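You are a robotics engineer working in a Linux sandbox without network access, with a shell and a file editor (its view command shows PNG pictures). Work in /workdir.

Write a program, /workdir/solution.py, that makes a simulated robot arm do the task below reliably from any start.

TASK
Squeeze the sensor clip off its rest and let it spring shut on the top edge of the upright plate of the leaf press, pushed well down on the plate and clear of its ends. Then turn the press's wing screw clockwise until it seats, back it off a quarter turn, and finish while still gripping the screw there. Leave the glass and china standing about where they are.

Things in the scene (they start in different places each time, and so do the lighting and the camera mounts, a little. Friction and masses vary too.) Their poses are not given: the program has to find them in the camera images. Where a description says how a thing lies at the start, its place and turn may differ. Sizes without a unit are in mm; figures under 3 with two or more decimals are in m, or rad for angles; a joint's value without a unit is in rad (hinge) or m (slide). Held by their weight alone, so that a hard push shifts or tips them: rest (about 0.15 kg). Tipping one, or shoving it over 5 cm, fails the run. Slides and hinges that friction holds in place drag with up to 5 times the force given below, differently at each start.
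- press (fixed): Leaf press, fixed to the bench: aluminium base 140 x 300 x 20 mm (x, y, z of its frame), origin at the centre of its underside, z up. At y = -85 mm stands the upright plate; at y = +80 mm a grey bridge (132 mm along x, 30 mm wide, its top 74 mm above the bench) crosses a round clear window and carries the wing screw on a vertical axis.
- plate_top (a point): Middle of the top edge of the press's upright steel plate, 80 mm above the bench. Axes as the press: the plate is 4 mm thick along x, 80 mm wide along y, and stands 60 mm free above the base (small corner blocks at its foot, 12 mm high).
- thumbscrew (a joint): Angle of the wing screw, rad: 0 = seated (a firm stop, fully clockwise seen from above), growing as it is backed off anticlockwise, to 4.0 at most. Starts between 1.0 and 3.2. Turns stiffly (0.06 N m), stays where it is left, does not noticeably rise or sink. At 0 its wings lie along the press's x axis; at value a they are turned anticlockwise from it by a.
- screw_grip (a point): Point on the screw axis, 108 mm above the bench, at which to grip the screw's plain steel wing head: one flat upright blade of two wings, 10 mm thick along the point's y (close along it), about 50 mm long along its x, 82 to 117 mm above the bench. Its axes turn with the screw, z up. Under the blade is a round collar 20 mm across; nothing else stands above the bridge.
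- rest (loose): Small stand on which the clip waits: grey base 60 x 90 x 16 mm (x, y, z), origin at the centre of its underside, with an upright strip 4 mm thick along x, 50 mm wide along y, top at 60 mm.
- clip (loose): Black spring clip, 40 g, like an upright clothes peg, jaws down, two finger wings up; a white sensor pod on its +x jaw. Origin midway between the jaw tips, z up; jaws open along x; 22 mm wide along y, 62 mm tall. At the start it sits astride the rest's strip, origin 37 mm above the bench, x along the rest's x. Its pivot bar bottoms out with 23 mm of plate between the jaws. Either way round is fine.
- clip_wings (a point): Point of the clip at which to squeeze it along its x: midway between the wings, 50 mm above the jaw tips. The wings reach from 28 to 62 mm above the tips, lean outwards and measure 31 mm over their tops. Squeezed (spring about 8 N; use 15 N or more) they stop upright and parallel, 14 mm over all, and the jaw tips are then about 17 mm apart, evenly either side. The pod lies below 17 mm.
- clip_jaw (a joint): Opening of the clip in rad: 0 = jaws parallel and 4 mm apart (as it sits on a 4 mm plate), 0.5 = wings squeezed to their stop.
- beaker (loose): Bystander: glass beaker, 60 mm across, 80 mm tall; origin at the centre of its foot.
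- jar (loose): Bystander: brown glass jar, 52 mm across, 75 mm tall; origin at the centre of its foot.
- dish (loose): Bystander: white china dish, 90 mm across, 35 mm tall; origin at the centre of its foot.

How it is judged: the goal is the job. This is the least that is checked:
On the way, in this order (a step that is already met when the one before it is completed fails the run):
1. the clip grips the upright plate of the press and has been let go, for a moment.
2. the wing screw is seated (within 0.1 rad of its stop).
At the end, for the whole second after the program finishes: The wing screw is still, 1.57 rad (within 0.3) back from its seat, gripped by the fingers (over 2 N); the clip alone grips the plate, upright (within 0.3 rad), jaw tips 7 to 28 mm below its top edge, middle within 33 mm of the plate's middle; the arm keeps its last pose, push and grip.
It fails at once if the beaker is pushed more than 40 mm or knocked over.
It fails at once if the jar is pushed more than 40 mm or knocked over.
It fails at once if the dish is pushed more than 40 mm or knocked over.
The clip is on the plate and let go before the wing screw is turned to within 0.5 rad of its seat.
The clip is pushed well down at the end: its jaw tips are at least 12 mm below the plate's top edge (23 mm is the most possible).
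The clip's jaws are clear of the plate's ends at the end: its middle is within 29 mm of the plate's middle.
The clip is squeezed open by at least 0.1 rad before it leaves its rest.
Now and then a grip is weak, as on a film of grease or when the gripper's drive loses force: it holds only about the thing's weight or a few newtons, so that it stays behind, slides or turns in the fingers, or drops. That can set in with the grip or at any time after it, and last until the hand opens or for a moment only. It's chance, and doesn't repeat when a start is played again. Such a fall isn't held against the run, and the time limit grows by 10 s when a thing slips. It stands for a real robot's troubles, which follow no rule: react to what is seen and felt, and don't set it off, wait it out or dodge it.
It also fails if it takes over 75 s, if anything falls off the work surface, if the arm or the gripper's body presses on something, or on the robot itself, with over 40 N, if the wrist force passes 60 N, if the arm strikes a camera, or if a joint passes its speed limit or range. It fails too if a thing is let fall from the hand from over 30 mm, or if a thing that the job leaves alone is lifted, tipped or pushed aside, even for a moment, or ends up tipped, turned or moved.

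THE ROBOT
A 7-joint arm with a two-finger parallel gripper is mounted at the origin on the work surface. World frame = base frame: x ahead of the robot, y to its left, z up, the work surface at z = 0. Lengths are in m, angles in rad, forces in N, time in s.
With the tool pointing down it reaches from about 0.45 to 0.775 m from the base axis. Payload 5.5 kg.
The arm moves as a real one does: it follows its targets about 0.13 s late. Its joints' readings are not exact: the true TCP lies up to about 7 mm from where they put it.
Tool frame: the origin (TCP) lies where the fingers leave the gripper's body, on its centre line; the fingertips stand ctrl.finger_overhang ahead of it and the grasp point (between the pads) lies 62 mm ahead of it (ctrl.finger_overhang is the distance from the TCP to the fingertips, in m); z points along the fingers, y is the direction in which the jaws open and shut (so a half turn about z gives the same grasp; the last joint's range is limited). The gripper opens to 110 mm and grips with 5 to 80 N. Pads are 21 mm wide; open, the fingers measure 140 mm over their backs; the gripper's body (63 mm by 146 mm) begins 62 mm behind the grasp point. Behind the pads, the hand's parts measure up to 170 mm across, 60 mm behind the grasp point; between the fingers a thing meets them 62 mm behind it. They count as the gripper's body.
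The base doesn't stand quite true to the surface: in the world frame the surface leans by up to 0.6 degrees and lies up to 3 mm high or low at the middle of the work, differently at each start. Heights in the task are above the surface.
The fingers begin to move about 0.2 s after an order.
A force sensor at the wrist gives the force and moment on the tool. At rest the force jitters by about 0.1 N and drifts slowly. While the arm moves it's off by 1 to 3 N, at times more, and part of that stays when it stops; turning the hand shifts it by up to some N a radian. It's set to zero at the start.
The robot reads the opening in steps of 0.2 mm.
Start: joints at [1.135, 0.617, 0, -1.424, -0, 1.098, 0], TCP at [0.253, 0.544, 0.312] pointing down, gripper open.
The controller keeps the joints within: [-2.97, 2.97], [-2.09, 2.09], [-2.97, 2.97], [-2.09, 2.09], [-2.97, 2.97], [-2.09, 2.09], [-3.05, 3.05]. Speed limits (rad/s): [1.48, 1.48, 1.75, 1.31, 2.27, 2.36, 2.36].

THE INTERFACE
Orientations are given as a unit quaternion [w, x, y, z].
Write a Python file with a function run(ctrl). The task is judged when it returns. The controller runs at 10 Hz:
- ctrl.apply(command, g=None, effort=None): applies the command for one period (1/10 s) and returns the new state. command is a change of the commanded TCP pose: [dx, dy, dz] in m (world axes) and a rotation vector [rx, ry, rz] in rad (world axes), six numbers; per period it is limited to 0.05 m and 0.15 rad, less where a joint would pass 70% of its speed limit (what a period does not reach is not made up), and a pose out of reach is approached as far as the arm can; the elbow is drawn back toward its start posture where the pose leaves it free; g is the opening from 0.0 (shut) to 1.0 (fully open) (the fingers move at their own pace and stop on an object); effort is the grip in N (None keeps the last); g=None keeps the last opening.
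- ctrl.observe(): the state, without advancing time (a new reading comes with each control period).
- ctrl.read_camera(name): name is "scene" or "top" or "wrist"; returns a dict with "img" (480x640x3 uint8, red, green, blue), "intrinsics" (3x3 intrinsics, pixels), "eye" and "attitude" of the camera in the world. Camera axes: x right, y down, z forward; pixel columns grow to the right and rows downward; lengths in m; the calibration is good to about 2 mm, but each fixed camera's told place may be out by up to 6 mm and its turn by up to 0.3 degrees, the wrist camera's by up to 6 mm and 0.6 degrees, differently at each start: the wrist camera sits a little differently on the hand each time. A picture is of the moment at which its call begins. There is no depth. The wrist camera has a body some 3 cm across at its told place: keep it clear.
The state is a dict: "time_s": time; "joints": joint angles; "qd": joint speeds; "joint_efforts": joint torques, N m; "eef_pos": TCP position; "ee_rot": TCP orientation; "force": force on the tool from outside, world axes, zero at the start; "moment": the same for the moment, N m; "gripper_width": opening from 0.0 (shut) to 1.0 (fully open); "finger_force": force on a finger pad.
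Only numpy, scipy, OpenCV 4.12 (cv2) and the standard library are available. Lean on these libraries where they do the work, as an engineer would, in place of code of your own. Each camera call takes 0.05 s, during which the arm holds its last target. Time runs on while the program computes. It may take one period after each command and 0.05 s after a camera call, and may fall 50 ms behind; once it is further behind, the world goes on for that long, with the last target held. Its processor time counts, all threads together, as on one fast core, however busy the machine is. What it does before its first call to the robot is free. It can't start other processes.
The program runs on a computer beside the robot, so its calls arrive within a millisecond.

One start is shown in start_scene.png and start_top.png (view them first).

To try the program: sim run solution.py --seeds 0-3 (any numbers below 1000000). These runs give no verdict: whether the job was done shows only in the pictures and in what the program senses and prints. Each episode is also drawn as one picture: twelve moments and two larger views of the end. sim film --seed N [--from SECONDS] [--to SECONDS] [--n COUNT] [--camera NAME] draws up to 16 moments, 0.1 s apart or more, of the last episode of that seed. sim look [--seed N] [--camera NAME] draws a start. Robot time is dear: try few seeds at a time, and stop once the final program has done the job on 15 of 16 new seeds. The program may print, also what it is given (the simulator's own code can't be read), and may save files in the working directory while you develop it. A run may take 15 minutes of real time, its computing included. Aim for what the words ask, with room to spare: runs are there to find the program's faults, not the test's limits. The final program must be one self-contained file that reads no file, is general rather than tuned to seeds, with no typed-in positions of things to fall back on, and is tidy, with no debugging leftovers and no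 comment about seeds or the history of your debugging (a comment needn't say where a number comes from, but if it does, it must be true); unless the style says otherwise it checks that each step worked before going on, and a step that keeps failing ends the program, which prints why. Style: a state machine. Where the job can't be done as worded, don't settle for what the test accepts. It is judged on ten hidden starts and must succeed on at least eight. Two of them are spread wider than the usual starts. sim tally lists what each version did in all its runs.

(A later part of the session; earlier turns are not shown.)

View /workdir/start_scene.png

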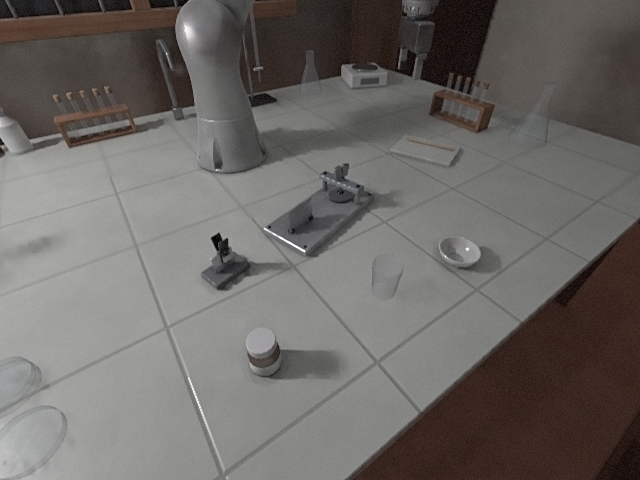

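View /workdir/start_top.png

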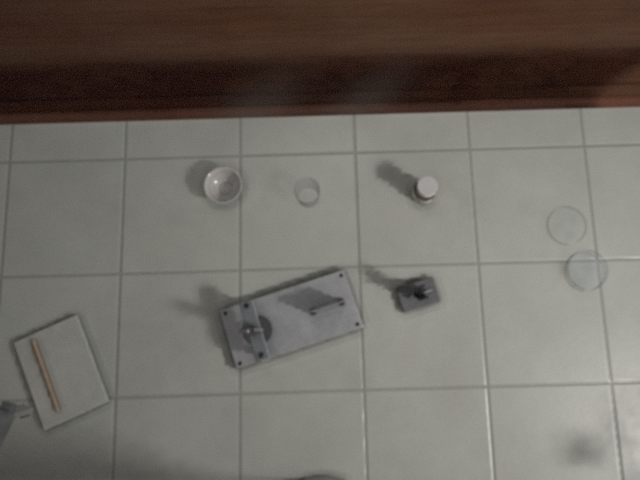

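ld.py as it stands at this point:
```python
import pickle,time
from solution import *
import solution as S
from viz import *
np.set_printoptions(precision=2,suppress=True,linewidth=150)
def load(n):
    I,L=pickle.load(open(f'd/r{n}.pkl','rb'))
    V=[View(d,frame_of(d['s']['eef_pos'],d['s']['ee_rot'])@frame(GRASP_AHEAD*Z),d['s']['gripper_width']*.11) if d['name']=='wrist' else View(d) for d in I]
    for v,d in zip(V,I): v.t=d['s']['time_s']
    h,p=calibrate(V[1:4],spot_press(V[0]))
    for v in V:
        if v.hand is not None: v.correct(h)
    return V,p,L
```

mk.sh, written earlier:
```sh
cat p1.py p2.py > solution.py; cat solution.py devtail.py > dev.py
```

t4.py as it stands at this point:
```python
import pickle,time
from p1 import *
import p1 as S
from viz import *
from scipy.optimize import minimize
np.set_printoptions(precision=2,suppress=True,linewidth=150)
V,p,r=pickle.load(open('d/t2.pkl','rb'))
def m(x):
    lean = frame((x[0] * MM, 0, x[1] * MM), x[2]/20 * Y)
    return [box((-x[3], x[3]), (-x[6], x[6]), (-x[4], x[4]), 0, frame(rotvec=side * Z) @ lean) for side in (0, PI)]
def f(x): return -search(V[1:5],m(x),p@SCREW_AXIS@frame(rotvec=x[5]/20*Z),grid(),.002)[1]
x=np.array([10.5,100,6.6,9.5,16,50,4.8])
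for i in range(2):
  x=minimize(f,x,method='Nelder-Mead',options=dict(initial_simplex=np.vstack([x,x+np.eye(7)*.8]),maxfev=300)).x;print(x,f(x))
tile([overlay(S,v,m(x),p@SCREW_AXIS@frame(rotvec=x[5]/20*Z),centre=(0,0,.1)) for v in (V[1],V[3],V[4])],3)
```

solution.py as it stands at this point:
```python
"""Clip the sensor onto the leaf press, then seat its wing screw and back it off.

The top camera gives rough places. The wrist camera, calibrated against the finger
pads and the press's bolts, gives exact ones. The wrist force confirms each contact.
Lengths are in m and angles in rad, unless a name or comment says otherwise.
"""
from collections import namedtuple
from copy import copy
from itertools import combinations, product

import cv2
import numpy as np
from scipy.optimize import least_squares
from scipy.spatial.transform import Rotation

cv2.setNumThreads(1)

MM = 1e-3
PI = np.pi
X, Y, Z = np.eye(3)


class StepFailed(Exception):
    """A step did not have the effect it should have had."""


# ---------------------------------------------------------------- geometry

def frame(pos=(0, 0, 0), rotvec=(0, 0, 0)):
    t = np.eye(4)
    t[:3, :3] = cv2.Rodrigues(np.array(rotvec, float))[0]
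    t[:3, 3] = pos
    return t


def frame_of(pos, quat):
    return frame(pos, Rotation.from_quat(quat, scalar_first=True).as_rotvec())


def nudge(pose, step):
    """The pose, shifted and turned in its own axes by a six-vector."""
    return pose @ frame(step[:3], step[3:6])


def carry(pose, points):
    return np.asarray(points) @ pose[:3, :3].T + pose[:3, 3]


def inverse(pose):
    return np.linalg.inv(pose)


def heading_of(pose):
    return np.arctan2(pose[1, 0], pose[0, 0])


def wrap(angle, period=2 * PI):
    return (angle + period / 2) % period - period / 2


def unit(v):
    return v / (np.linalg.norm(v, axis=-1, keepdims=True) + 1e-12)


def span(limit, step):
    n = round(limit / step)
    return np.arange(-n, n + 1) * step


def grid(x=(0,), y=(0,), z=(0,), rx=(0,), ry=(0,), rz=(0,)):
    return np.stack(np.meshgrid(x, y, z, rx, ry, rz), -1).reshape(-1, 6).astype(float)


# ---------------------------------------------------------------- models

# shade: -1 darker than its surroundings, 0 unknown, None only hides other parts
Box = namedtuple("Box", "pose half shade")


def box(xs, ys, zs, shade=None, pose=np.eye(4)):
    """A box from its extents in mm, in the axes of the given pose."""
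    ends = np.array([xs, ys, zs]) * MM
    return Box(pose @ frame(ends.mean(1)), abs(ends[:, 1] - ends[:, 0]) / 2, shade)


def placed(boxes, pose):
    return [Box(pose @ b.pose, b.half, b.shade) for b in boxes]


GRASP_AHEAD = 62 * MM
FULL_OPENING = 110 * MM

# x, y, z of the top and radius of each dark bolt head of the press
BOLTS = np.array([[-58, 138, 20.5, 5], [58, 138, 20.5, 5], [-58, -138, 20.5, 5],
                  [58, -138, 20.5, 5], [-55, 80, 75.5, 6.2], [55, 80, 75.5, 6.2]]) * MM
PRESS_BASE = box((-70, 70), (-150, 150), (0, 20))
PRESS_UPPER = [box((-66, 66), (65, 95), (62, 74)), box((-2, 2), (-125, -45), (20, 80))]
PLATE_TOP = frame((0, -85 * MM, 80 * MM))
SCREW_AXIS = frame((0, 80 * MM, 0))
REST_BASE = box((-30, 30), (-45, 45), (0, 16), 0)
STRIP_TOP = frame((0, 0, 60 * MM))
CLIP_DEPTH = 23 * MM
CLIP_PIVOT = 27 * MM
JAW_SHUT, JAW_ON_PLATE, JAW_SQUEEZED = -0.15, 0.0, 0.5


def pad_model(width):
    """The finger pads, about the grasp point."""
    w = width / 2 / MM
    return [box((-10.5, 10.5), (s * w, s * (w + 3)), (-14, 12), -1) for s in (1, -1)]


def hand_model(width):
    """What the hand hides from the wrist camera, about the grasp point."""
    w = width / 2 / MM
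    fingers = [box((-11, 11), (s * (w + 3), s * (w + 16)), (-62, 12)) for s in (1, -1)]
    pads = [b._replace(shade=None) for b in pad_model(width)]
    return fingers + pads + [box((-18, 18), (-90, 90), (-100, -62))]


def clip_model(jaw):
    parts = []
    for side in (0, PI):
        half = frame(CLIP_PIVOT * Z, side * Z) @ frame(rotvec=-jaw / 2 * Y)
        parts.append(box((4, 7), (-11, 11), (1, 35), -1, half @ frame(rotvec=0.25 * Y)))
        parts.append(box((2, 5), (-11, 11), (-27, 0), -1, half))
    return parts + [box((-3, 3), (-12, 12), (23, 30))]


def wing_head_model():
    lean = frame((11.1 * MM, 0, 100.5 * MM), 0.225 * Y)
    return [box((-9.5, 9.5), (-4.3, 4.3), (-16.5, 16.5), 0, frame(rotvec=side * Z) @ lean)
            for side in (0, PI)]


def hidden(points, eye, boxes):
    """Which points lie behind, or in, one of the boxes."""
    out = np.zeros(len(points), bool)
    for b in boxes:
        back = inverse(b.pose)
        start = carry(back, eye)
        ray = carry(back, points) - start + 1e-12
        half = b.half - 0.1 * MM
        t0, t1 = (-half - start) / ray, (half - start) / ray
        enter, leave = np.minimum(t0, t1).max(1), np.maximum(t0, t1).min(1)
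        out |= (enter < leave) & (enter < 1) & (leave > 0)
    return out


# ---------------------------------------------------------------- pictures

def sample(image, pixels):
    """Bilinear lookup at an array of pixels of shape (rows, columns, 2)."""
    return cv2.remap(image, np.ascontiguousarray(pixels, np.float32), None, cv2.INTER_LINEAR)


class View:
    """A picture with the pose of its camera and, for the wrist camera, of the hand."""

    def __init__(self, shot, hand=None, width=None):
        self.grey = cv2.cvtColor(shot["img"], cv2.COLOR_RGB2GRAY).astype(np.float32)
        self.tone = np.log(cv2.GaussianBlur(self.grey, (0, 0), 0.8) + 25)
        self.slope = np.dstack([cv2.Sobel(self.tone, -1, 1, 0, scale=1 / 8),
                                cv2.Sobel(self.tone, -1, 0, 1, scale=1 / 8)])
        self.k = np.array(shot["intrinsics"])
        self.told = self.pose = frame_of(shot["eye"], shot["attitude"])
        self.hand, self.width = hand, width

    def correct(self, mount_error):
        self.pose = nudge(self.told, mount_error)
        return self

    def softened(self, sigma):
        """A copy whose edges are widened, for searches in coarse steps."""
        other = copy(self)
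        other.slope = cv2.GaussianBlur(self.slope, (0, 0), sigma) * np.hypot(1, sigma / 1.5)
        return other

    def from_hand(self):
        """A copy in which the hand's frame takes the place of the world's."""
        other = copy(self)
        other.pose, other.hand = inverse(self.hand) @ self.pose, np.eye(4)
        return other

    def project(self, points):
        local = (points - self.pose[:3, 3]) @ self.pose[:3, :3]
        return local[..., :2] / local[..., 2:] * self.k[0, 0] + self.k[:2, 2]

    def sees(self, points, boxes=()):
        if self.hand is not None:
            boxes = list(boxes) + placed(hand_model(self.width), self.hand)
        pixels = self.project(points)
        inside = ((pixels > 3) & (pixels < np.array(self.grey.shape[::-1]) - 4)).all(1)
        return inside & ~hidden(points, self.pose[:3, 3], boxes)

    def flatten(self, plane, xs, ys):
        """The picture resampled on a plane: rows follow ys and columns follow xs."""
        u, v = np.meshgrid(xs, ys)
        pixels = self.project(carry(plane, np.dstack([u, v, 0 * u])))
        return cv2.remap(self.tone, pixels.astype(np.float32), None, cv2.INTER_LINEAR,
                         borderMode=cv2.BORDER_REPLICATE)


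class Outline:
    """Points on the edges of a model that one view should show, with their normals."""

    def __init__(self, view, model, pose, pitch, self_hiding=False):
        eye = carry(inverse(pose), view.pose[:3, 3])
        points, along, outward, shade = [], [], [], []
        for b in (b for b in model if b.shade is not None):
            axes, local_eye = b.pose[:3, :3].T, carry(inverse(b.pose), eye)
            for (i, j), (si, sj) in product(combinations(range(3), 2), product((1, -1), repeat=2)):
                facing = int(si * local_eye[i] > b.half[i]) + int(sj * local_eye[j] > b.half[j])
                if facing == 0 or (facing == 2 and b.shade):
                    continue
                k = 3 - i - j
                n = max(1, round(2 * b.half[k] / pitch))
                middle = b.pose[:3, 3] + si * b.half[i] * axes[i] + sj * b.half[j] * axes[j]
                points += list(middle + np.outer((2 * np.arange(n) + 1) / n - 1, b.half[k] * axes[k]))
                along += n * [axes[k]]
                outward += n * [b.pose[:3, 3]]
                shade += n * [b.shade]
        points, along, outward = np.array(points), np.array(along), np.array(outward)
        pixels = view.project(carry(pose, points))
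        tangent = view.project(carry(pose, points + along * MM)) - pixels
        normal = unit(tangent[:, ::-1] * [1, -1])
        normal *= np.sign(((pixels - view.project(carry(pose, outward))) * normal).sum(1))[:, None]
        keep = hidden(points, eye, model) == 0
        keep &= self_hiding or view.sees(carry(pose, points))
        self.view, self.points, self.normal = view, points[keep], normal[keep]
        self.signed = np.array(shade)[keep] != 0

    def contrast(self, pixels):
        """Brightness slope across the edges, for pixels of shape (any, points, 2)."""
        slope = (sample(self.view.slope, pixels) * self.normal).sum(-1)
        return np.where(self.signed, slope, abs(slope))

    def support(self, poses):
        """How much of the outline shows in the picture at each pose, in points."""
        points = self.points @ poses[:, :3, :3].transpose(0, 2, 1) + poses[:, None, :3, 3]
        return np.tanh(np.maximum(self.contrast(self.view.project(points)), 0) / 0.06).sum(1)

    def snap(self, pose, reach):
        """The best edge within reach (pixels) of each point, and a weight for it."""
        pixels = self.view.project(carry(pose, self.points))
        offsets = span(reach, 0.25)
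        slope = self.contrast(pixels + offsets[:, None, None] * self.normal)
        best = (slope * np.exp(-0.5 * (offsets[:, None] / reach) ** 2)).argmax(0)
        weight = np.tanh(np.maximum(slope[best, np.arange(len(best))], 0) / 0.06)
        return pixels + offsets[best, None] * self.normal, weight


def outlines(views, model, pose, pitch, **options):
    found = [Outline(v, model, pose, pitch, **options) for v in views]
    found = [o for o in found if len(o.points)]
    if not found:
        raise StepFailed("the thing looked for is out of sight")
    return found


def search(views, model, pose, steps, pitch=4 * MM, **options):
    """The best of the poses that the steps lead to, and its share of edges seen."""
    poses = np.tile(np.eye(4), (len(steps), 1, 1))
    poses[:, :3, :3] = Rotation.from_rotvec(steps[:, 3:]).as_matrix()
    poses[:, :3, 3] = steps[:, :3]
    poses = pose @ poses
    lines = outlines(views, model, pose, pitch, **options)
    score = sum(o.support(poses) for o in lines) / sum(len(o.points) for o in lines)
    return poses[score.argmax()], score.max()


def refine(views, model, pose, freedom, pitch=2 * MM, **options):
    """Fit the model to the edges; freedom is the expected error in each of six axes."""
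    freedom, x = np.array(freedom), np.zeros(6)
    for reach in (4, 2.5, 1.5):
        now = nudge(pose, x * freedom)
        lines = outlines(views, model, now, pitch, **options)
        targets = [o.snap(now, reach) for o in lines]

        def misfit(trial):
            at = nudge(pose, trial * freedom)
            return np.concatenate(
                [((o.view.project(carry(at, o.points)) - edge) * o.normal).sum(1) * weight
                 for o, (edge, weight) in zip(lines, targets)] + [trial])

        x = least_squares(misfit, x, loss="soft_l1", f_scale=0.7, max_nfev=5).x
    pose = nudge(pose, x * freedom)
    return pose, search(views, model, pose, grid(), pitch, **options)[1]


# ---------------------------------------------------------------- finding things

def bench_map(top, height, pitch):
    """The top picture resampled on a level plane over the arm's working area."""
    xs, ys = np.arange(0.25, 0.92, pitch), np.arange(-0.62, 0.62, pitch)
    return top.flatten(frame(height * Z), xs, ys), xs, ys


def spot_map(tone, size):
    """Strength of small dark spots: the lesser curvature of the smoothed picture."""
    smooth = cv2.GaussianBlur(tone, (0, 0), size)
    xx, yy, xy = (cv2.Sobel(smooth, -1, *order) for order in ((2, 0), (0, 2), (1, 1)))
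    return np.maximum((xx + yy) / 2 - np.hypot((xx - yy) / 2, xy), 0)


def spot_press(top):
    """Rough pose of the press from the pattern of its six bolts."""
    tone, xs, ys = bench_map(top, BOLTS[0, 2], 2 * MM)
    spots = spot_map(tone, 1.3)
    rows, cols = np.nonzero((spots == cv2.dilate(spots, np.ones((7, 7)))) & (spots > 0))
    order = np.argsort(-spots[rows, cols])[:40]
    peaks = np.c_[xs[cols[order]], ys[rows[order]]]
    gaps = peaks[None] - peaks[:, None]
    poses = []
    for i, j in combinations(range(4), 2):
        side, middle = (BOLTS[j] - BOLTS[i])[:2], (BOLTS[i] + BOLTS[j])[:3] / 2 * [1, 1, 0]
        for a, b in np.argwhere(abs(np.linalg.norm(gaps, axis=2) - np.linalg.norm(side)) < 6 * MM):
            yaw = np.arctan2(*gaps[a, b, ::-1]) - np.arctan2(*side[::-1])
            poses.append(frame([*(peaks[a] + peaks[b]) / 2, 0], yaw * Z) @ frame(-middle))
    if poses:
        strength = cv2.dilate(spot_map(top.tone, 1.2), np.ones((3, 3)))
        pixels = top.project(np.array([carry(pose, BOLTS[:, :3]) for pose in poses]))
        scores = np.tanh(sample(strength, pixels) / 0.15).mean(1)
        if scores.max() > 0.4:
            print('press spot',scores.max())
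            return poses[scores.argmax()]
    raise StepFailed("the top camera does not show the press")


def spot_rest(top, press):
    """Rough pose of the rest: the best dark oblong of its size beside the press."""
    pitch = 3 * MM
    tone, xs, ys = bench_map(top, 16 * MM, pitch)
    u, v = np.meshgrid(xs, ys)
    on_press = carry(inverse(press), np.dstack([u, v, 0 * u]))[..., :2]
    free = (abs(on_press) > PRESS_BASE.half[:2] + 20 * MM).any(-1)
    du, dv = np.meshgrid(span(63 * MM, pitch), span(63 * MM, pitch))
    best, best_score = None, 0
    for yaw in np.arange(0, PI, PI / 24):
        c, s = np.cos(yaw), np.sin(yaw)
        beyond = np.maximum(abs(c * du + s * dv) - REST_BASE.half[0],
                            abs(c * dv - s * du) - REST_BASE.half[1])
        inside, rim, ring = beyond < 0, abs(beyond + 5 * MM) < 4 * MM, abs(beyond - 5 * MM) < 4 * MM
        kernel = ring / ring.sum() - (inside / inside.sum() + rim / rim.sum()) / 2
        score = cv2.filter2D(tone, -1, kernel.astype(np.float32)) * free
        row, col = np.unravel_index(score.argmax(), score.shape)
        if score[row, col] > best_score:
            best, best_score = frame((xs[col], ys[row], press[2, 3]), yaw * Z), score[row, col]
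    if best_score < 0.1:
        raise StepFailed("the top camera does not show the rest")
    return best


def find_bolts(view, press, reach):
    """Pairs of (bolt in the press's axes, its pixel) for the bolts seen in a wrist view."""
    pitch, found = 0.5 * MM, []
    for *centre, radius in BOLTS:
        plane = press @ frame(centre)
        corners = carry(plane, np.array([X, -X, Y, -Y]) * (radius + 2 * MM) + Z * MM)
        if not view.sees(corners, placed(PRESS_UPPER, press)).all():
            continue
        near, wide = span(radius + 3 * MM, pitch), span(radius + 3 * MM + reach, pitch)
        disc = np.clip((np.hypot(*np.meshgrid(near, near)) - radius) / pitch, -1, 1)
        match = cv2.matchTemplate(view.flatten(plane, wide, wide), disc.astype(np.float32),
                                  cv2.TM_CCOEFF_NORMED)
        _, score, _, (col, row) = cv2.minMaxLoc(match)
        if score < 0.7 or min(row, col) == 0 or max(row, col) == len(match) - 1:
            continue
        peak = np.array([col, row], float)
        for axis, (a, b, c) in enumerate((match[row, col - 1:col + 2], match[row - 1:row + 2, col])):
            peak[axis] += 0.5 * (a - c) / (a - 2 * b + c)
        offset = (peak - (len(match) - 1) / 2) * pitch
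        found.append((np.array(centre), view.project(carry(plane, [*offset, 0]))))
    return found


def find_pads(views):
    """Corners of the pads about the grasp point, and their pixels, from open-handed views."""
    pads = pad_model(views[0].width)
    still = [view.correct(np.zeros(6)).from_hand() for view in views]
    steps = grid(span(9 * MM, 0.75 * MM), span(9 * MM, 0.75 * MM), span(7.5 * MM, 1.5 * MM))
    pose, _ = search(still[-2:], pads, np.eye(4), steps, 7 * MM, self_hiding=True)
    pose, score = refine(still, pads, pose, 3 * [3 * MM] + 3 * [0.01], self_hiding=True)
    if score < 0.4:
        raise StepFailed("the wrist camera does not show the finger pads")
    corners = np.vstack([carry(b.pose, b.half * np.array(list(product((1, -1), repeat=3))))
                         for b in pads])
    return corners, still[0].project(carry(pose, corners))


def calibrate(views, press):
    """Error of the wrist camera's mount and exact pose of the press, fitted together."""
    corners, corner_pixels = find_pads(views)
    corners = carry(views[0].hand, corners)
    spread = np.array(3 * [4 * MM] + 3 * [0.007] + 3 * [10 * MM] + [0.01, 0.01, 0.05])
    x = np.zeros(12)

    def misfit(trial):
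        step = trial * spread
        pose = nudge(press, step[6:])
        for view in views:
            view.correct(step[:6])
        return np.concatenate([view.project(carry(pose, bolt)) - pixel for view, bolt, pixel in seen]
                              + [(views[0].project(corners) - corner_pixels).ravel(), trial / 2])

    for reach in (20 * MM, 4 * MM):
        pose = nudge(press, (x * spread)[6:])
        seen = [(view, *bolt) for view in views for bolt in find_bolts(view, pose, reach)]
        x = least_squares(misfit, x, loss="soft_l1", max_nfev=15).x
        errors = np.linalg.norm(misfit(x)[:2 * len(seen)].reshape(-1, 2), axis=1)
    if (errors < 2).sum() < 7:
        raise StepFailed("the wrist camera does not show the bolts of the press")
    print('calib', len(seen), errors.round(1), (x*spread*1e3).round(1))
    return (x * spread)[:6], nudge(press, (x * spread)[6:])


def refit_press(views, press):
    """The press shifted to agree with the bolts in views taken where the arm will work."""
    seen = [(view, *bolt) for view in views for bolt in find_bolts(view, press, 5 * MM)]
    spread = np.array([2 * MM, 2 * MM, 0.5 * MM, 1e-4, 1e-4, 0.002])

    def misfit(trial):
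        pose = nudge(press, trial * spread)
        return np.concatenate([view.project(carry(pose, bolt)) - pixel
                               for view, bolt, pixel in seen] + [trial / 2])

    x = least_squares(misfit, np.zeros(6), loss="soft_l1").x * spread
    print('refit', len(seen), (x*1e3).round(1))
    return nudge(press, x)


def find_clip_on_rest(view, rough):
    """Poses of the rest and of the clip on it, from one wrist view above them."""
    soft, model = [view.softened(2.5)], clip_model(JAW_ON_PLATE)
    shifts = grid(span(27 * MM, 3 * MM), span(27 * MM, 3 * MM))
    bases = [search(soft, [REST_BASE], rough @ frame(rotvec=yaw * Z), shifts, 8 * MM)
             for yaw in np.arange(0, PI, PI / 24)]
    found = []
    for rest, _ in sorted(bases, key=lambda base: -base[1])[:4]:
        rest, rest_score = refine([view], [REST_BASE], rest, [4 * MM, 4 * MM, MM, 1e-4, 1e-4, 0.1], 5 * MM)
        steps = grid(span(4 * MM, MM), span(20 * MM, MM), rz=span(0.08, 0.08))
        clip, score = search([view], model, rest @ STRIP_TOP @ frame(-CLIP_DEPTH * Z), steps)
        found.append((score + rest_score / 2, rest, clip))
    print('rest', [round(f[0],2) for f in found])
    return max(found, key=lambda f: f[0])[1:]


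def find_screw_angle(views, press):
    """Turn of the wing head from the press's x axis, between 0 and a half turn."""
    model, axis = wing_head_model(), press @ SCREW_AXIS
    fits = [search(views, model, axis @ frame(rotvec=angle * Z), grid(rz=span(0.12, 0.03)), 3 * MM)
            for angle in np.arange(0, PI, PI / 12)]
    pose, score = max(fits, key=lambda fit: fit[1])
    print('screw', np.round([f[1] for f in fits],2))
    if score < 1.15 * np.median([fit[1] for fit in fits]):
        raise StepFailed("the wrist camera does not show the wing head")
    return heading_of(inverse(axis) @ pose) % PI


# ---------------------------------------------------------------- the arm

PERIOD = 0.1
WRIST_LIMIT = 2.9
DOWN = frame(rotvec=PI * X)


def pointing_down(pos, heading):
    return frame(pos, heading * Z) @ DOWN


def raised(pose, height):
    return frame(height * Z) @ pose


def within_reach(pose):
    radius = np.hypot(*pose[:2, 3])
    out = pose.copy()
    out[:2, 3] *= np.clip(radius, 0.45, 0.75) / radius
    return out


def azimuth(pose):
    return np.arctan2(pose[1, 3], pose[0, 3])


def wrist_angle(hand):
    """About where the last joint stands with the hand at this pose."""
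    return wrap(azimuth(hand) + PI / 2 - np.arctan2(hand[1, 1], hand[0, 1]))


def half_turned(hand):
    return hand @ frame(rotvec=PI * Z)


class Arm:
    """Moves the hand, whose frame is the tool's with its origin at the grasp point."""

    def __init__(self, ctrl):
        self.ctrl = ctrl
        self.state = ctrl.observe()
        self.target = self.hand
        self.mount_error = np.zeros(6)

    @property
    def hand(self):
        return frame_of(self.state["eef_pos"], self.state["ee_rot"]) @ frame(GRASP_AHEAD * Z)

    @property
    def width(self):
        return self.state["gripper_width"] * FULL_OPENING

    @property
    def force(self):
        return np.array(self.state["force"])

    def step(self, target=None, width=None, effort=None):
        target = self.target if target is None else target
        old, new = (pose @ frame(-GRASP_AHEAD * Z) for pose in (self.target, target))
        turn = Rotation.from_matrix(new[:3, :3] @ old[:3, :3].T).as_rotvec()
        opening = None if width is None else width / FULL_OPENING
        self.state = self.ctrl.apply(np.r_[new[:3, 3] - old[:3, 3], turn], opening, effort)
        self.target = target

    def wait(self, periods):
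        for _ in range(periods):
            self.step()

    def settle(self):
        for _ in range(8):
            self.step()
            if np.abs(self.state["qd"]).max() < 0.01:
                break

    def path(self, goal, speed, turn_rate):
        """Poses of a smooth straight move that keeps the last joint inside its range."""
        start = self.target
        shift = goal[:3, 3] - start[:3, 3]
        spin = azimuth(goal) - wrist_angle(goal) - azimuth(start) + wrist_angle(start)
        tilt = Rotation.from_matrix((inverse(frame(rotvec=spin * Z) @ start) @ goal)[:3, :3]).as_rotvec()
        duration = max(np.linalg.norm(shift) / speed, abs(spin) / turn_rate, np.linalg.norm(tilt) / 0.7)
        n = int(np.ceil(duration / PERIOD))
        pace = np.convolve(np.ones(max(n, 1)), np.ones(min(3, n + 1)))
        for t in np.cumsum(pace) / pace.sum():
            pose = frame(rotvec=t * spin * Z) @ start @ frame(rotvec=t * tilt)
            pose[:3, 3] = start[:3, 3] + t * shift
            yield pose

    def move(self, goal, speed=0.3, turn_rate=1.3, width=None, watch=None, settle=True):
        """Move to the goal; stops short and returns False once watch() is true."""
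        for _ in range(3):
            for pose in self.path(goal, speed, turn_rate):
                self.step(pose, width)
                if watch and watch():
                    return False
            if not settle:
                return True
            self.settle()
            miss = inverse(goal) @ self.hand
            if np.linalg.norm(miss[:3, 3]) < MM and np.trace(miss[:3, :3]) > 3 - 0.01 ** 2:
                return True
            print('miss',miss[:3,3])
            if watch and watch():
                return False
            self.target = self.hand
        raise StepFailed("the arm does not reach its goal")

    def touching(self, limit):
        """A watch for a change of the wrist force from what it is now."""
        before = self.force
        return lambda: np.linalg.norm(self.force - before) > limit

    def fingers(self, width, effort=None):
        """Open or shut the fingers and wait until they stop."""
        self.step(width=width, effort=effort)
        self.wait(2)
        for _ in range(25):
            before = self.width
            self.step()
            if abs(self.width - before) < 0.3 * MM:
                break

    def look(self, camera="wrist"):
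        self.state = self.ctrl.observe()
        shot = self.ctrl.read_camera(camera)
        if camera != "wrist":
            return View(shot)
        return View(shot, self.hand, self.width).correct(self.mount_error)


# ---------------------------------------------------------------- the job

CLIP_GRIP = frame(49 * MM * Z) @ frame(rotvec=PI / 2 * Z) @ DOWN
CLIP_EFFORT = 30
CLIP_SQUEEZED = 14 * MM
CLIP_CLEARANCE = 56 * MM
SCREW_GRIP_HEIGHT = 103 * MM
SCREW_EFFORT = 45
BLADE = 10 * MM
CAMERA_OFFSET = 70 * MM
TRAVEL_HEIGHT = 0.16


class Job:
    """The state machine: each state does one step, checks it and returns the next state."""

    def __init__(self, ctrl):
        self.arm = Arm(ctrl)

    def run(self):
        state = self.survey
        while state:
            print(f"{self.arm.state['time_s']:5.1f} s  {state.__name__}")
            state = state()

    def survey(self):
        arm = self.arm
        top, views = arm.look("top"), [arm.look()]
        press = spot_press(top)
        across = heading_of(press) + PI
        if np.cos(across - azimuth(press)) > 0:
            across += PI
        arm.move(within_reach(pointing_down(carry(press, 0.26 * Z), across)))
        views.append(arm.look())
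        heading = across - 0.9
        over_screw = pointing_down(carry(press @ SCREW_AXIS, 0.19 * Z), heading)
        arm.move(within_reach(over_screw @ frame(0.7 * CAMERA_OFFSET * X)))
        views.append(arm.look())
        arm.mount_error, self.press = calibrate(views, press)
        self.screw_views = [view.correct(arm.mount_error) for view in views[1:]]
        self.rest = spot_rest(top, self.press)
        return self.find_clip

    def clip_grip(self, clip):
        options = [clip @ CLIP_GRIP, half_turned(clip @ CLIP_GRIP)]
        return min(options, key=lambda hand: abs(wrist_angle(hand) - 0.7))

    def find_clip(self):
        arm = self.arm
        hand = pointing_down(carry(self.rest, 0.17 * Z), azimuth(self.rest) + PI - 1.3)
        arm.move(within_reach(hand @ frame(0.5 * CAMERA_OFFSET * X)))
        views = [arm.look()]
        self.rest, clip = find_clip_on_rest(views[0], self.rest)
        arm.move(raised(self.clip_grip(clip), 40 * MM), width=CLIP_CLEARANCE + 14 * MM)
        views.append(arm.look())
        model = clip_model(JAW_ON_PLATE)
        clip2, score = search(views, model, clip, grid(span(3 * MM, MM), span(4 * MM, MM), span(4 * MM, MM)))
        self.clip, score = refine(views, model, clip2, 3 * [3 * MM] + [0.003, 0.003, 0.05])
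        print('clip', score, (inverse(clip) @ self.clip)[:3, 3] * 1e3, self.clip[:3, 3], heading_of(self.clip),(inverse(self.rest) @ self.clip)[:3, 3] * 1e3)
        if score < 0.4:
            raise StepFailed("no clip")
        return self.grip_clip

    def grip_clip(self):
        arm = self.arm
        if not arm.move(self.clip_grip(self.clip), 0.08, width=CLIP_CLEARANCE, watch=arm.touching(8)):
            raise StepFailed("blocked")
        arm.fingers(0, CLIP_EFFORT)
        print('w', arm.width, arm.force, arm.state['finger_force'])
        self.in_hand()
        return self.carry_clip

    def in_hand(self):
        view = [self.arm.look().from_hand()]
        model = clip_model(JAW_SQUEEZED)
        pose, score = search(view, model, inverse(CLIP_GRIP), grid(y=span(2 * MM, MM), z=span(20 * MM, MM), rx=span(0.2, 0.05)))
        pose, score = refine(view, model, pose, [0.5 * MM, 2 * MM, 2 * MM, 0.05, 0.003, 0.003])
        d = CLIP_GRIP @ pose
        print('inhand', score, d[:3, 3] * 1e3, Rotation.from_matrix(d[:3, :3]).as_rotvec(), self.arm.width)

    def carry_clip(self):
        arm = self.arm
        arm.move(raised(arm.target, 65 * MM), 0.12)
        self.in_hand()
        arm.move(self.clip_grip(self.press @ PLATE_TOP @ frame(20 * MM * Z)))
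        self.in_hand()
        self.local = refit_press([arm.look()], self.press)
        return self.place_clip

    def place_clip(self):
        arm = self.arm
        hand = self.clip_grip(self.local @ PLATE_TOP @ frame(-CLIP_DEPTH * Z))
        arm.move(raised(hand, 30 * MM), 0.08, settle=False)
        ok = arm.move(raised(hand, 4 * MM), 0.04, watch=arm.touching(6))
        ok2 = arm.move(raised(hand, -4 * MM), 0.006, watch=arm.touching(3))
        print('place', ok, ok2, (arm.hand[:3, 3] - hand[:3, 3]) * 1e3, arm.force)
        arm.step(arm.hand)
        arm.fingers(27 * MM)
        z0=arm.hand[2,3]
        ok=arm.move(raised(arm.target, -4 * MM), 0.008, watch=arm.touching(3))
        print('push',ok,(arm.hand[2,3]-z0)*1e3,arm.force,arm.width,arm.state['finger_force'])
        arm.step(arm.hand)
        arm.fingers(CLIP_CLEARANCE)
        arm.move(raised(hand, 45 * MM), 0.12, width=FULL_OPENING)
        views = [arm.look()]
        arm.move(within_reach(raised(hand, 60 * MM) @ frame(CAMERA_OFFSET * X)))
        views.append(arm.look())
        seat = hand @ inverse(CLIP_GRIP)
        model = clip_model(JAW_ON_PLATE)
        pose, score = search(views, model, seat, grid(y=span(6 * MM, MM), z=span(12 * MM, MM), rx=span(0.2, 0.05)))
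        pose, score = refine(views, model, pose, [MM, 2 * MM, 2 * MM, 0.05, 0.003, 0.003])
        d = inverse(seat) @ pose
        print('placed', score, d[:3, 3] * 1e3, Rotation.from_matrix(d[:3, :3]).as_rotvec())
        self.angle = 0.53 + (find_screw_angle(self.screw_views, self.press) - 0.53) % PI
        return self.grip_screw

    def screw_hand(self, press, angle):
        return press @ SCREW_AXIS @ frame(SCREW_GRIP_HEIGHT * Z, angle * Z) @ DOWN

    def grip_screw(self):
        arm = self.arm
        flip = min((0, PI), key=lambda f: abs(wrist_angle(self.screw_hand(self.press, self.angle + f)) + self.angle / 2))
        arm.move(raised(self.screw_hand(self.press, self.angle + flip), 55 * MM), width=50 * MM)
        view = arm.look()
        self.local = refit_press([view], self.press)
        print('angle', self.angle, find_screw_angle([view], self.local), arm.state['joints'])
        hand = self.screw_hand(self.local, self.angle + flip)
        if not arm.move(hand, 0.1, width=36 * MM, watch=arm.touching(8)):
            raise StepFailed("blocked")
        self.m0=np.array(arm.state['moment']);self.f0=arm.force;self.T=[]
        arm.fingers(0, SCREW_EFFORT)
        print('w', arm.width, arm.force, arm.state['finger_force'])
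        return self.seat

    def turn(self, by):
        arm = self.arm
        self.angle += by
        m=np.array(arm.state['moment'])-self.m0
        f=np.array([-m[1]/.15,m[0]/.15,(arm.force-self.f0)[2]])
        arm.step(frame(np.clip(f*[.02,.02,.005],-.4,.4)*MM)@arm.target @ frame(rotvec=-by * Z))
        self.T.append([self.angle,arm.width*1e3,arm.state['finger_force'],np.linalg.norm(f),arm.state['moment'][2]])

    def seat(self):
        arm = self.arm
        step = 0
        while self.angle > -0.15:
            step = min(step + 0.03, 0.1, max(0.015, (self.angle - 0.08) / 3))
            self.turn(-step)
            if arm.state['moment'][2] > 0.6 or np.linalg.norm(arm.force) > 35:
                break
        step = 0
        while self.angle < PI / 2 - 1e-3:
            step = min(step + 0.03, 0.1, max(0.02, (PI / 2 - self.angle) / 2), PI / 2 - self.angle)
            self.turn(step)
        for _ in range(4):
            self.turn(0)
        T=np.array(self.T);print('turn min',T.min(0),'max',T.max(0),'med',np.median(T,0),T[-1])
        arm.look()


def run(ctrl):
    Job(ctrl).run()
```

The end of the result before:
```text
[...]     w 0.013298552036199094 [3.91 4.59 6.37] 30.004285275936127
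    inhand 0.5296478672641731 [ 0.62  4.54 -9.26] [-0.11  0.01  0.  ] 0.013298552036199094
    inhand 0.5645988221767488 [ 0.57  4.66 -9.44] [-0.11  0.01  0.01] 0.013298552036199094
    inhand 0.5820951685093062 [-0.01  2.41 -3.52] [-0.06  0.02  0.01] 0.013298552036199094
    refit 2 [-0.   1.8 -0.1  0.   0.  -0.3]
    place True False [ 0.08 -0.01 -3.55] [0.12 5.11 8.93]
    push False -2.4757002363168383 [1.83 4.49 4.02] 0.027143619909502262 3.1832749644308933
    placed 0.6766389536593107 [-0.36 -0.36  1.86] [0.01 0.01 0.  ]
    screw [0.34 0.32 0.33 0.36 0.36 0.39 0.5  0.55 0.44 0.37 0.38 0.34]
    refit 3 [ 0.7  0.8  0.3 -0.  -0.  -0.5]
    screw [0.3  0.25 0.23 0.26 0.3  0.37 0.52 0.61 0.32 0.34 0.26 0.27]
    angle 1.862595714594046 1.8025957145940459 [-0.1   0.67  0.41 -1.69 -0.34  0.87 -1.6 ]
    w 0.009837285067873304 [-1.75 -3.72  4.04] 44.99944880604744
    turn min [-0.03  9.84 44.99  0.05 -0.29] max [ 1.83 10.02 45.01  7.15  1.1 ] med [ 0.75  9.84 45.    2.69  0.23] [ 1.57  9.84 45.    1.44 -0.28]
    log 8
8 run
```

```bash
cd /workdir; cat > t6.py <<'E'
from ld import *
from scipy.optimize import minimize
A=[]
I=[]
for n in range(9):
    V,p,L=load(n)
    rest,c=find_clip_on_rest(V[4],spot_rest(V[0],p))
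    m=clip_model(0)
    c,s=search(V[4:6],m,c,grid(span(3*MM,MM),span(4*MM,MM),span(4*MM,MM)));c,s=refine(V[4:6],m,c,3*[3*MM]+[.003,.003,.05])
    seat=V[9].hand@inverse(CLIP_GRIP)@frame(-.043*Z)
    pl=refit_press(V[10:12],p)@PLATE_TOP@frame(-CLIP_DEPTH*Z)
    d,s=search(V[10:12],m,pl,grid(span(3*MM,MM),span(4*MM,MM),span(4*MM,MM)));d,s=refine(V[10:12],m,d,3*[3*MM]+[.003,.003,.05])
    A.append((V,p,rest,c,d,pl))
    I+=[overlay(S,V[i],m,q,r=55,f=3,centre=(0,0,.04)) for i,q in ((4,c),(5,c),(10,d),(11,d))]
pickle.dump(A,open('d/A.pkl','wb'))
tile(I[:24],4*1+0,'m.png');tile(I[4:12]+I[24:36]+I[16:20],6)
E
python3 t6.py >/dev/null
```

View /workdir/m.png

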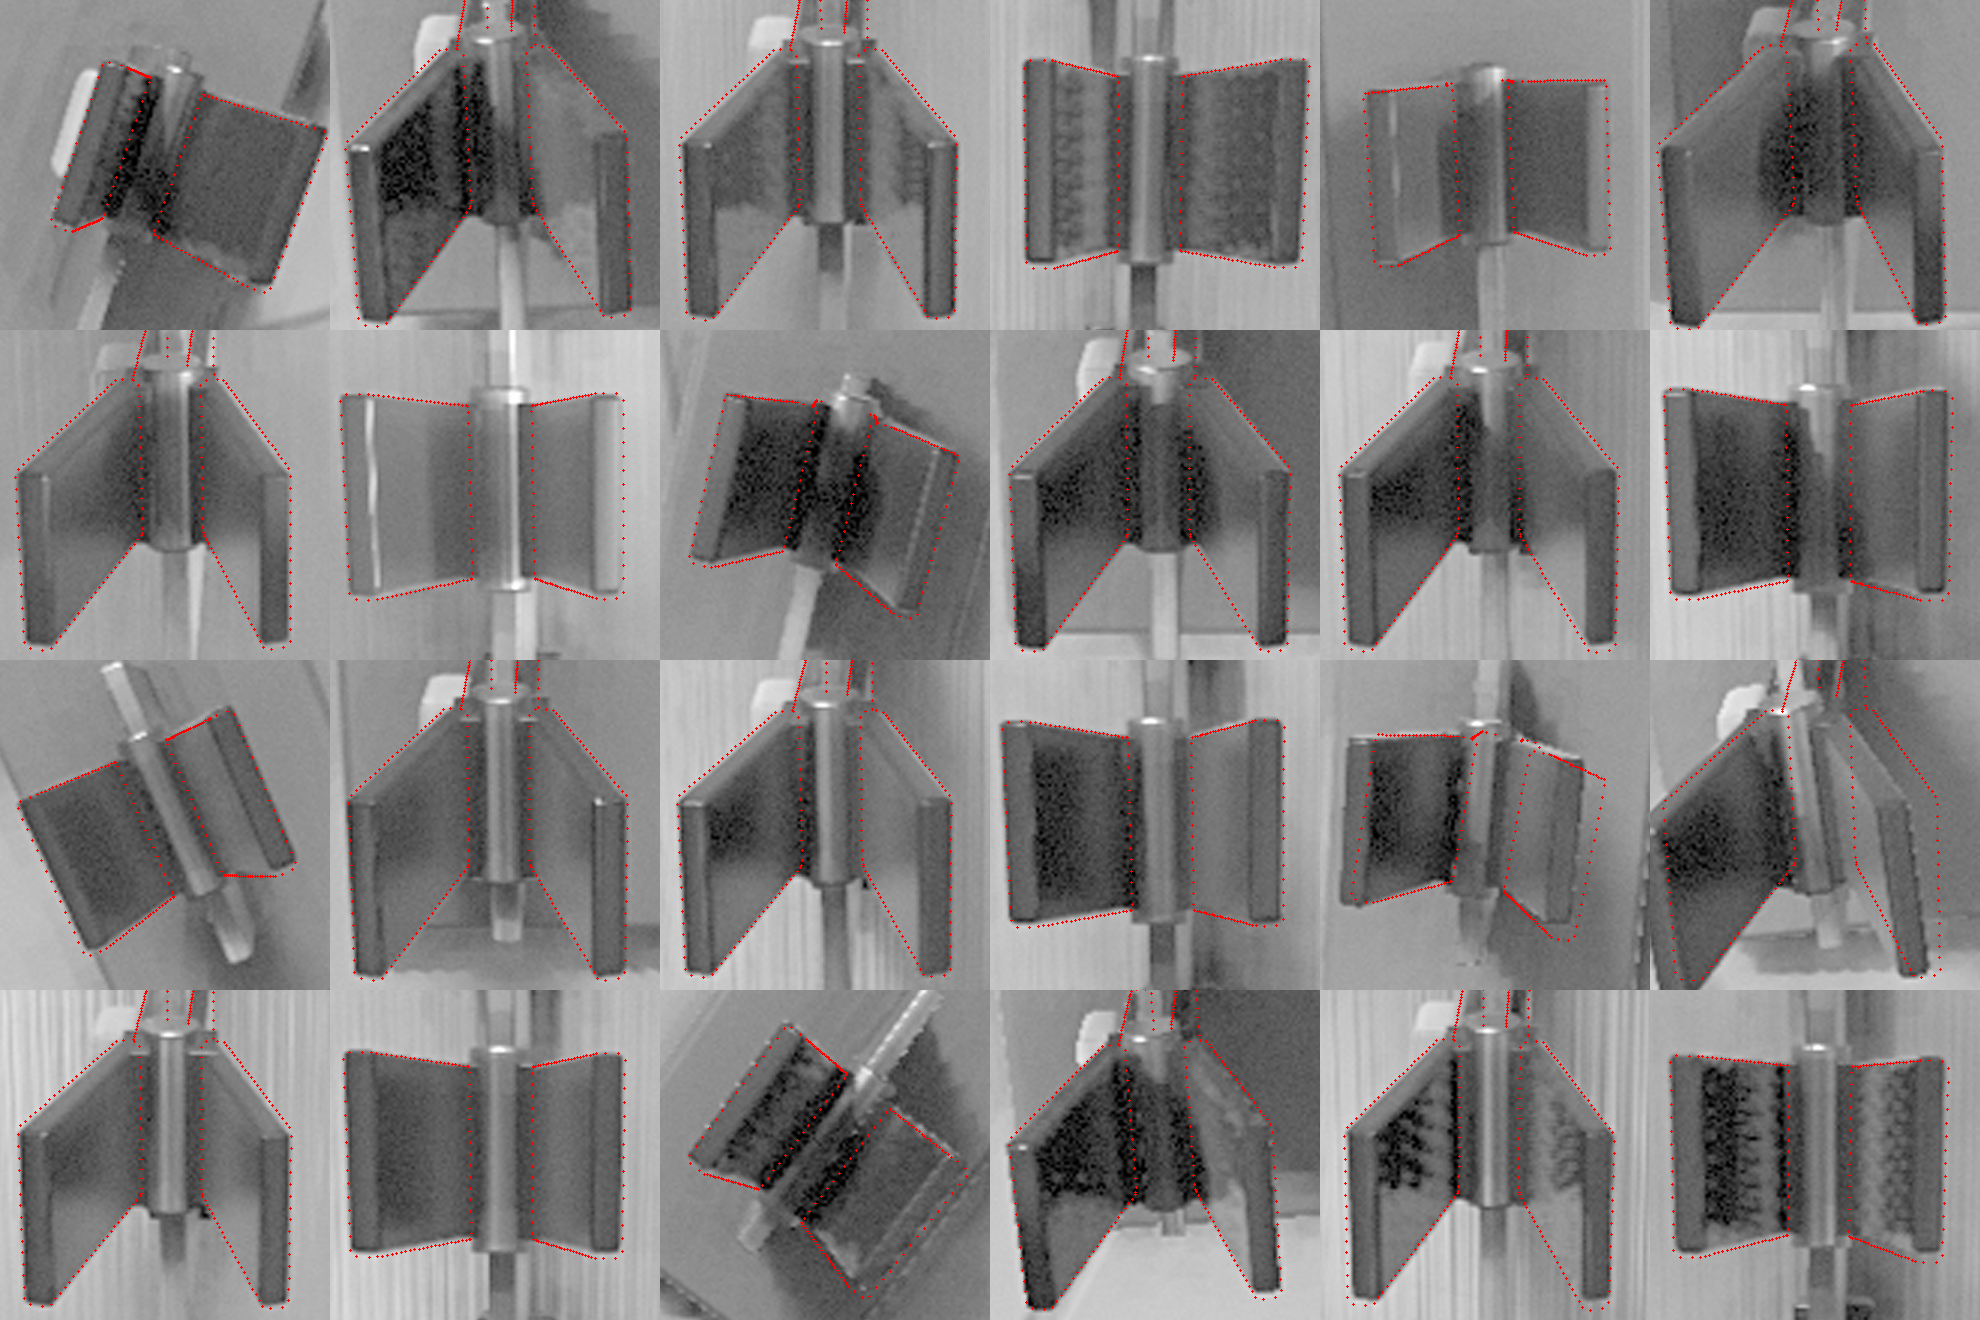

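```bash
cd /workdir; python3 - <<'E'
s=open('p1.py').read()
s=s.replace('''        keep = hidden(points, eye, model) == 0
        keep &= self_hiding or view.sees(carry(pose, points))
        self.view, self.points, self.normal = view, points[keep], normal[keep]
        self.signed = np.array(shade)[keep] != 0
''','''        signed = np.array(shade) != 0
        # A dark part shows an edge only where no other part lies just beside or behind it.
        beside = points + 0.7 * MM * normal @ view.pose[:3, :2].T @ pose[:3, :3]
        keep = ~hidden(points, eye, model) & ~(signed & hidden(2 * beside - eye, eye, model))
        if not self_hiding:
            keep &= view.sees(carry(pose, points))
            keep &= view.sees(carry(pose, 2 * beside - eye))
        self.view, self.points, self.normal = view, points[keep], normal[keep]
        self.signed = signed[keep]
''')
open('p1.py','w').write(s)
E
sh mk.sh; cat > t7.py <<'E'
from ld import *
from scipy.optimize import minimize
A=pickle.load(open('d/A.pkl','rb'))
def model(x,jaw=0):
    parts=[]
    for side in (0, PI):
        half = frame(27*MM * Z, side * Z) @ frame(rotvec=-jaw / 2 * Y)
        parts.append(box((x[0]-3, x[0]), (-x[1], x[1]), (-1, x[2]), -1, half @ frame(rotvec=0.25 * Y)))
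        parts.append(box((2, x[3]), (-x[4], x[4]), (-x[5], 0), -1, half))
    return parts + [box((-4, 4), (-12, 12), (23, 30))]
x=np.array([7,11,35,5,11,27.])
P=[a[4] for a in A]
for it in range(3):
    m=model(x)
    for i,(V,p,rest,c,d,pl) in enumerate(A):
        P[i]=refine(V[10:12],m,pl,[.002,.002,1e-5,.002,.002,.01])[0]
    f=lambda x:-np.mean([search(a[0][10:12],model(x),P[i],grid(),.003)[1] for i,a in enumerate(A) if i>0])
    x=minimize(f,x,method='Nelder-Mead',options=dict(initial_simplex=np.vstack([x,x-np.eye(6)*.4]),maxfev=100)).x;print(x,f(x))
for i,(V,p,rest,c,d,pl) in enumerate(A):
    q,s=refine(V[10:12],model(x),P[i],[.002,.002,.003,.05,.003,.01]);print(s,(inverse(pl)@q)[:3,3]*1e3)
E
python3 t7.py
```

```bash
cd /workdir; cat > t8.py <<'E'
from ld import *
A=pickle.load(open('d/A.pkl','rb'))
# bolt geometry and pad offsets shared by all runs
D=[]
for V,p,*_ in A:
    W=[V[i] for i in (1,2,3,9,10,11,12,13)]
    c,cp=find_pads(W[:3])
    h=inverse(V[4].told)@V[4].pose;h=np.r_[h[:3,3],Rotation.from_matrix(h[:3,:3]).as_rotvec()]
    for v in W:v.correct(h)
    D.append((W,p,h,c,cp,[(v,*b) for v in W for b in find_bolts(v,p,.006)]))
def res(x):
    g=x[:9]*MM;r=[]
    for k,(W,p,h,c,cp,seen) in enumerate(D):
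        y=x[9+12*k:21+12*k]*MM
        for v in W:v.correct(h+y[:6])
        q=nudge(p,y[6:])
        for v,b,px in seen:
            b=b+(np.sign(b)*[g[0],g[1],0] if b[2]<.05 else np.sign(b)*g[2:5]);r.append(v.project(carry(q,b))-px)
        r.append((W[0].project(carry(W[0].hand,c+[g[5],0,0]+np.sign(c)*[0,g[6],0]))-cp).ravel());r.append((h+y[:6])/[.004,.004,.004,.007,.007,.007]/2)
    return np.r_[np.concatenate(r),x[7:9]]
s=least_squares(res,np.zeros(9+12*len(D)),loss='soft_l1',max_nfev=12);print(s.x[:9],np.std(s.fun),np.std(res(s.x*0)));print(s.x[9:].reshape(-1,12))
E
python3 t8.py
```

```text
[ 5.94 10.53 38.43  5.07  9.71 26.15] -0.8294031593609298
[ 5.8  10.51 38.89  4.65  9.68 26.08] -0.8541559122183866
[ 5.78 10.5  38.95  4.7   9.65 25.93] -0.8555226448163705
0.9059028718848229 [ 0.65 -1.17  1.  ]
0.9316458734405262 [0.11 0.05 0.17]
0.8752147638881009 [-0.06 -0.02  1.37]
0.8563918074385735 [ 0.74 -0.8  -0.91]
0.8430920906299685 [ 0.25  0.14 -0.46]
0.8412203330285989 [ 0.12 -0.64 -0.65]
0.8234039308601726 [ 1.03 -0.37 -0.22]
0.8322255799012246 [0.47 0.25 0.31]
0.9203272641468857 [ 0.14 -0.27 -0.83]
```

```text
[-0.43 -0.85 -0.26 -0.15 -1.97  0.79  0.01 -0.   -0.  ] 0.48089205430325643 1.4331372826735487
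[[ 0.72  0.51  0.32 -1.89 -4.03  1.69 -0.98  0.97  2.1   3.16  4.33 -2.02]
 [ 1.16  0.93  0.24  1.17 -6.99  1.91 -0.07  1.64  2.32  6.6  -1.83 -3.66]
 [ 1.16  0.92  0.32  0.94 -6.91  1.55 -0.05  1.71  1.92  4.07 -2.53 -1.6 ]
 [ 0.95  0.49  0.37 -2.14 -5.42  1.86 -1.01  1.19  2.12  2.98  3.54 -2.75]
 [ 1.09  0.64  0.33 -0.97 -6.29  2.07 -0.63  1.42  2.11  4.34  2.92 -2.72]
 [ 0.86  0.87  0.24  0.78 -5.3   0.83 -0.14  1.26  2.39  4.05  0.58 -1.32]
 [ 0.88  0.75  0.26 -0.1  -5.25  1.52 -0.6   1.28  2.05  4.02  4.04 -1.71]
 [ 1.02  0.79  0.33 -0.02 -6.08  1.79 -0.39  1.34  1.76  5.37  1.16 -2.56]
 [ 0.79  1.17  0.19  3.   -4.93  0.83  0.4   1.07  2.33  4.56 -1.8  -1.11]]
```

```bash
cd /workdir; python3 - <<'E'
s=open('p1.py').read()
a=s.index("BOLTS = np.array(");b=s.index("PRESS_BASE =")
s=s[:a]+'''BOLTS = MM * np.array([[x, y, 22, 5] for y in (137.2, -137.2) for x in (-57.6, 57.6)]
                      + [[x, 79.9, 75, 6.2] for x in (-54.8, 54.8)])
'''+s[b:]
s=s.replace("box((-10.5, 10.5), (s * w","box((-9.7, 11.3), (s * w")
s=s.replace("box((4, 7), (-11, 11), (1, 35), -1","box((3.2, 6.4), (-10.5, 10.5), (-1, 36.5), -1").replace("box((2, 5), (-11, 11), (-27, 0)","box((2, 4.8), (-10.5, 10.5), (-27, 0)").replace("box((-3, 3), (-12, 12), (23, 30))","box((-4, 4), (-12, 12), (23, 30))")
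open('p1.py','w').write(s)
E
sh mk.sh; cat > t6.py <<'E'
from ld import *
A=[]
m=clip_model(0)
def fit(W,c):
    c,s=search([w.softened(1.5) for w in W],m,c,grid(span(6*MM,1.5*MM),span(6*MM,1.5*MM),span(6*MM,2*MM),rz=span(.12,.06)));return refine(W,m,c,3*[3*MM]+[.003,.003,.05])
for n in range(9):
    V,p,L=load(n)
    rest,c=find_clip_on_rest(V[4],spot_rest(V[0],p))
    c,s=fit(V[4:6],c)
    pl=refit_press(V[10:12],p)@PLATE_TOP@frame(-CLIP_DEPTH*Z)
    d,s2=fit(V[10:12],pl)
    A.append((V,p,rest,c,d,pl))
    g=V[6].hand@inverse(CLIP_GRIP)
    k=[x for x in L if V[9].t<x['time_s']<V[10].t and x['finger_force']>25];z=min(x['eef_pos'][2] for x in k)-.062-.049
    print('##',n,round(s,2),(inverse(p)@c)[2,3]*1e3,(inverse(g)@c)[:3,3]*1e3,round(s2,2),(inverse(pl)@d)[:3,3]*1e3,'contact',(z-pl[2,3]+(inverse(g)@c)[2,3])*1e3)
pickle.dump(A,open('d/A.pkl','wb'))
E
python3 t6.py | grep '##\|refit\|calib'
```

```text
calib 10 [0.3 0.4 0.1 0.3 0.4 0.2 0.3 0.3 0.1 0.6] [-2.8 -2.5  1.4  5.5  5.3  5.5 -4.9 -9.4  1.3 -0.9 -2.8 -0.9]
refit 4 [-0.7 -0.4 -0.2  0.   0.  -2.5]
## 0 0.86 34.21376583672277 [-0.12 -0.17 -0.37] 0.89 [0.82 0.   2.33] contact -0.7674200754246365
calib 10 [0.1 0.2 0.2 0.3 0.4 0.2 0.4 0.6 0.4 0.7] [-1.4  0.6  3.1  4.6  5.8  0.9 -4.4 -0.5 -5.6 -5.4 -5.7 -6.4]
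refit 4 [-0.5  1.  -0.4  0.   0.  -1.9]
## 1 0.76 35.211867072691746 [-0.26  0.05 -1.02] 0.92 [0.16 1.   1.3 ] contact 0.26072086012909546
calib 10 [0.4 0.3 0.3 0.2 0.6 0.6 0.2 0.1 0.8 0.4] [  3.4  -1.6   0.8   4.7   2.6   2.9  -2.9 -13.9  -1.1   1.4  11.1   1.2]
refit 4 [-0.3  1.  -0.5 -0.   0.   0.1]
## 2 0.73 37.971606968135376 [-0.39  0.34 -0.35] 0.86 [-0.03  0.95  2.61] contact 1.8022879286394844
calib 10 [0.1 0.2 0.1 0.2 0.4 0.3 0.1 0.3 0.2 0.7] [ -0.1   3.6  -3.6   6.8  -0.8   6.3   4.   -4.4   0.6 -10.4   2.7   0.3]
refit 2 [-1.3 -0.2 -0.2  0.  -0.   0.2]
## 3 0.69 33.16397722853296 [-0.19 -0.22 -0.37] 0.84 [0.86 0.42 0.96] contact -0.42107814000597044
calib 10 [0.2 0.3 0.  0.3 0.3 0.4 0.1 0.2 0.4 0.5] [-0.8 -3.4 -1.3  2.9 -3.8 -4.8 -7.5 -8.4 -2.   0.1  0.8 -7.8]
refit 4 [-0.7  0.2 -0.4  0.   0.  -1.6]
## 4 0.74 33.44279138172297 [ 0.32  0.12 -1.11] 0.82 [0.3  1.05 0.83] contact -0.7196935104654203
calib 10 [0.4 0.2 0.2 0.1 0.2 0.  0.  0.3 0.1 0.3] [-1.7  5.2 -0.7  1.5 -1.2 -3.3 -1.9 -5.6 -2.2  3.2  6.1 -0.8]
refit 2 [-0.2  0.3 -0.2  0.   0.   0.1]
## 5 0.84 35.87946489850892 [-0.39 -0.76 -0.2 ] 0.82 [0.12 0.65 1.08] contact -0.07885597903967839
calib 10 [0.2 0.3 0.2 0.4 0.2 0.3 0.2 0.3 0.1 0.5] [-2.3 -0.3  4.7  5.5  1.7  4.   0.5 -3.   1.4 -4.9  2.4 -8.3]
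refit 4 [-0.3  0.4 -0.3  0.   0.  -2.6]
## 6 0.72 34.12869047144638 [-0.34 -0.03 -0.82] 0.81 [1.19 0.74 1.08] contact -0.20461001033977855
calib 10 [0.2 0.3 0.2 0.4 0.4 0.3 0.3 0.2 0.5 0.5] [ 2.   0.9  1.7  8.5 -3.4  5.1 -1.6 -3.2 -0.2  1.8 -2.6 -8.6]
refit 4 [-0.5  0.2 -0.9  0.   0.  -1.8]
## 7 0.79 35.45321098789875 [-0.46  0.17 -0.71] 0.82 [0.51 1.12 1.58] contact 0.7110726356642159
calib 10 [0.2 0.2 0.1 0.2 0.2 0.3 0.2 0.2 0.2 0.5] [ 2.1 -1.2  1.5  2.  -4.1 -5.7 -5.2 -1.7 -2.3 -5.   8.3 -7.7]
refit 4 [ 0.3  0.6 -0.1  0.   0.  -0.7]
## 8 0.72 34.95999221668123 [2.87 0.09 3.7 ] 0.91 [0.14 0.5  0.39] contact -0.5883781227035007
```

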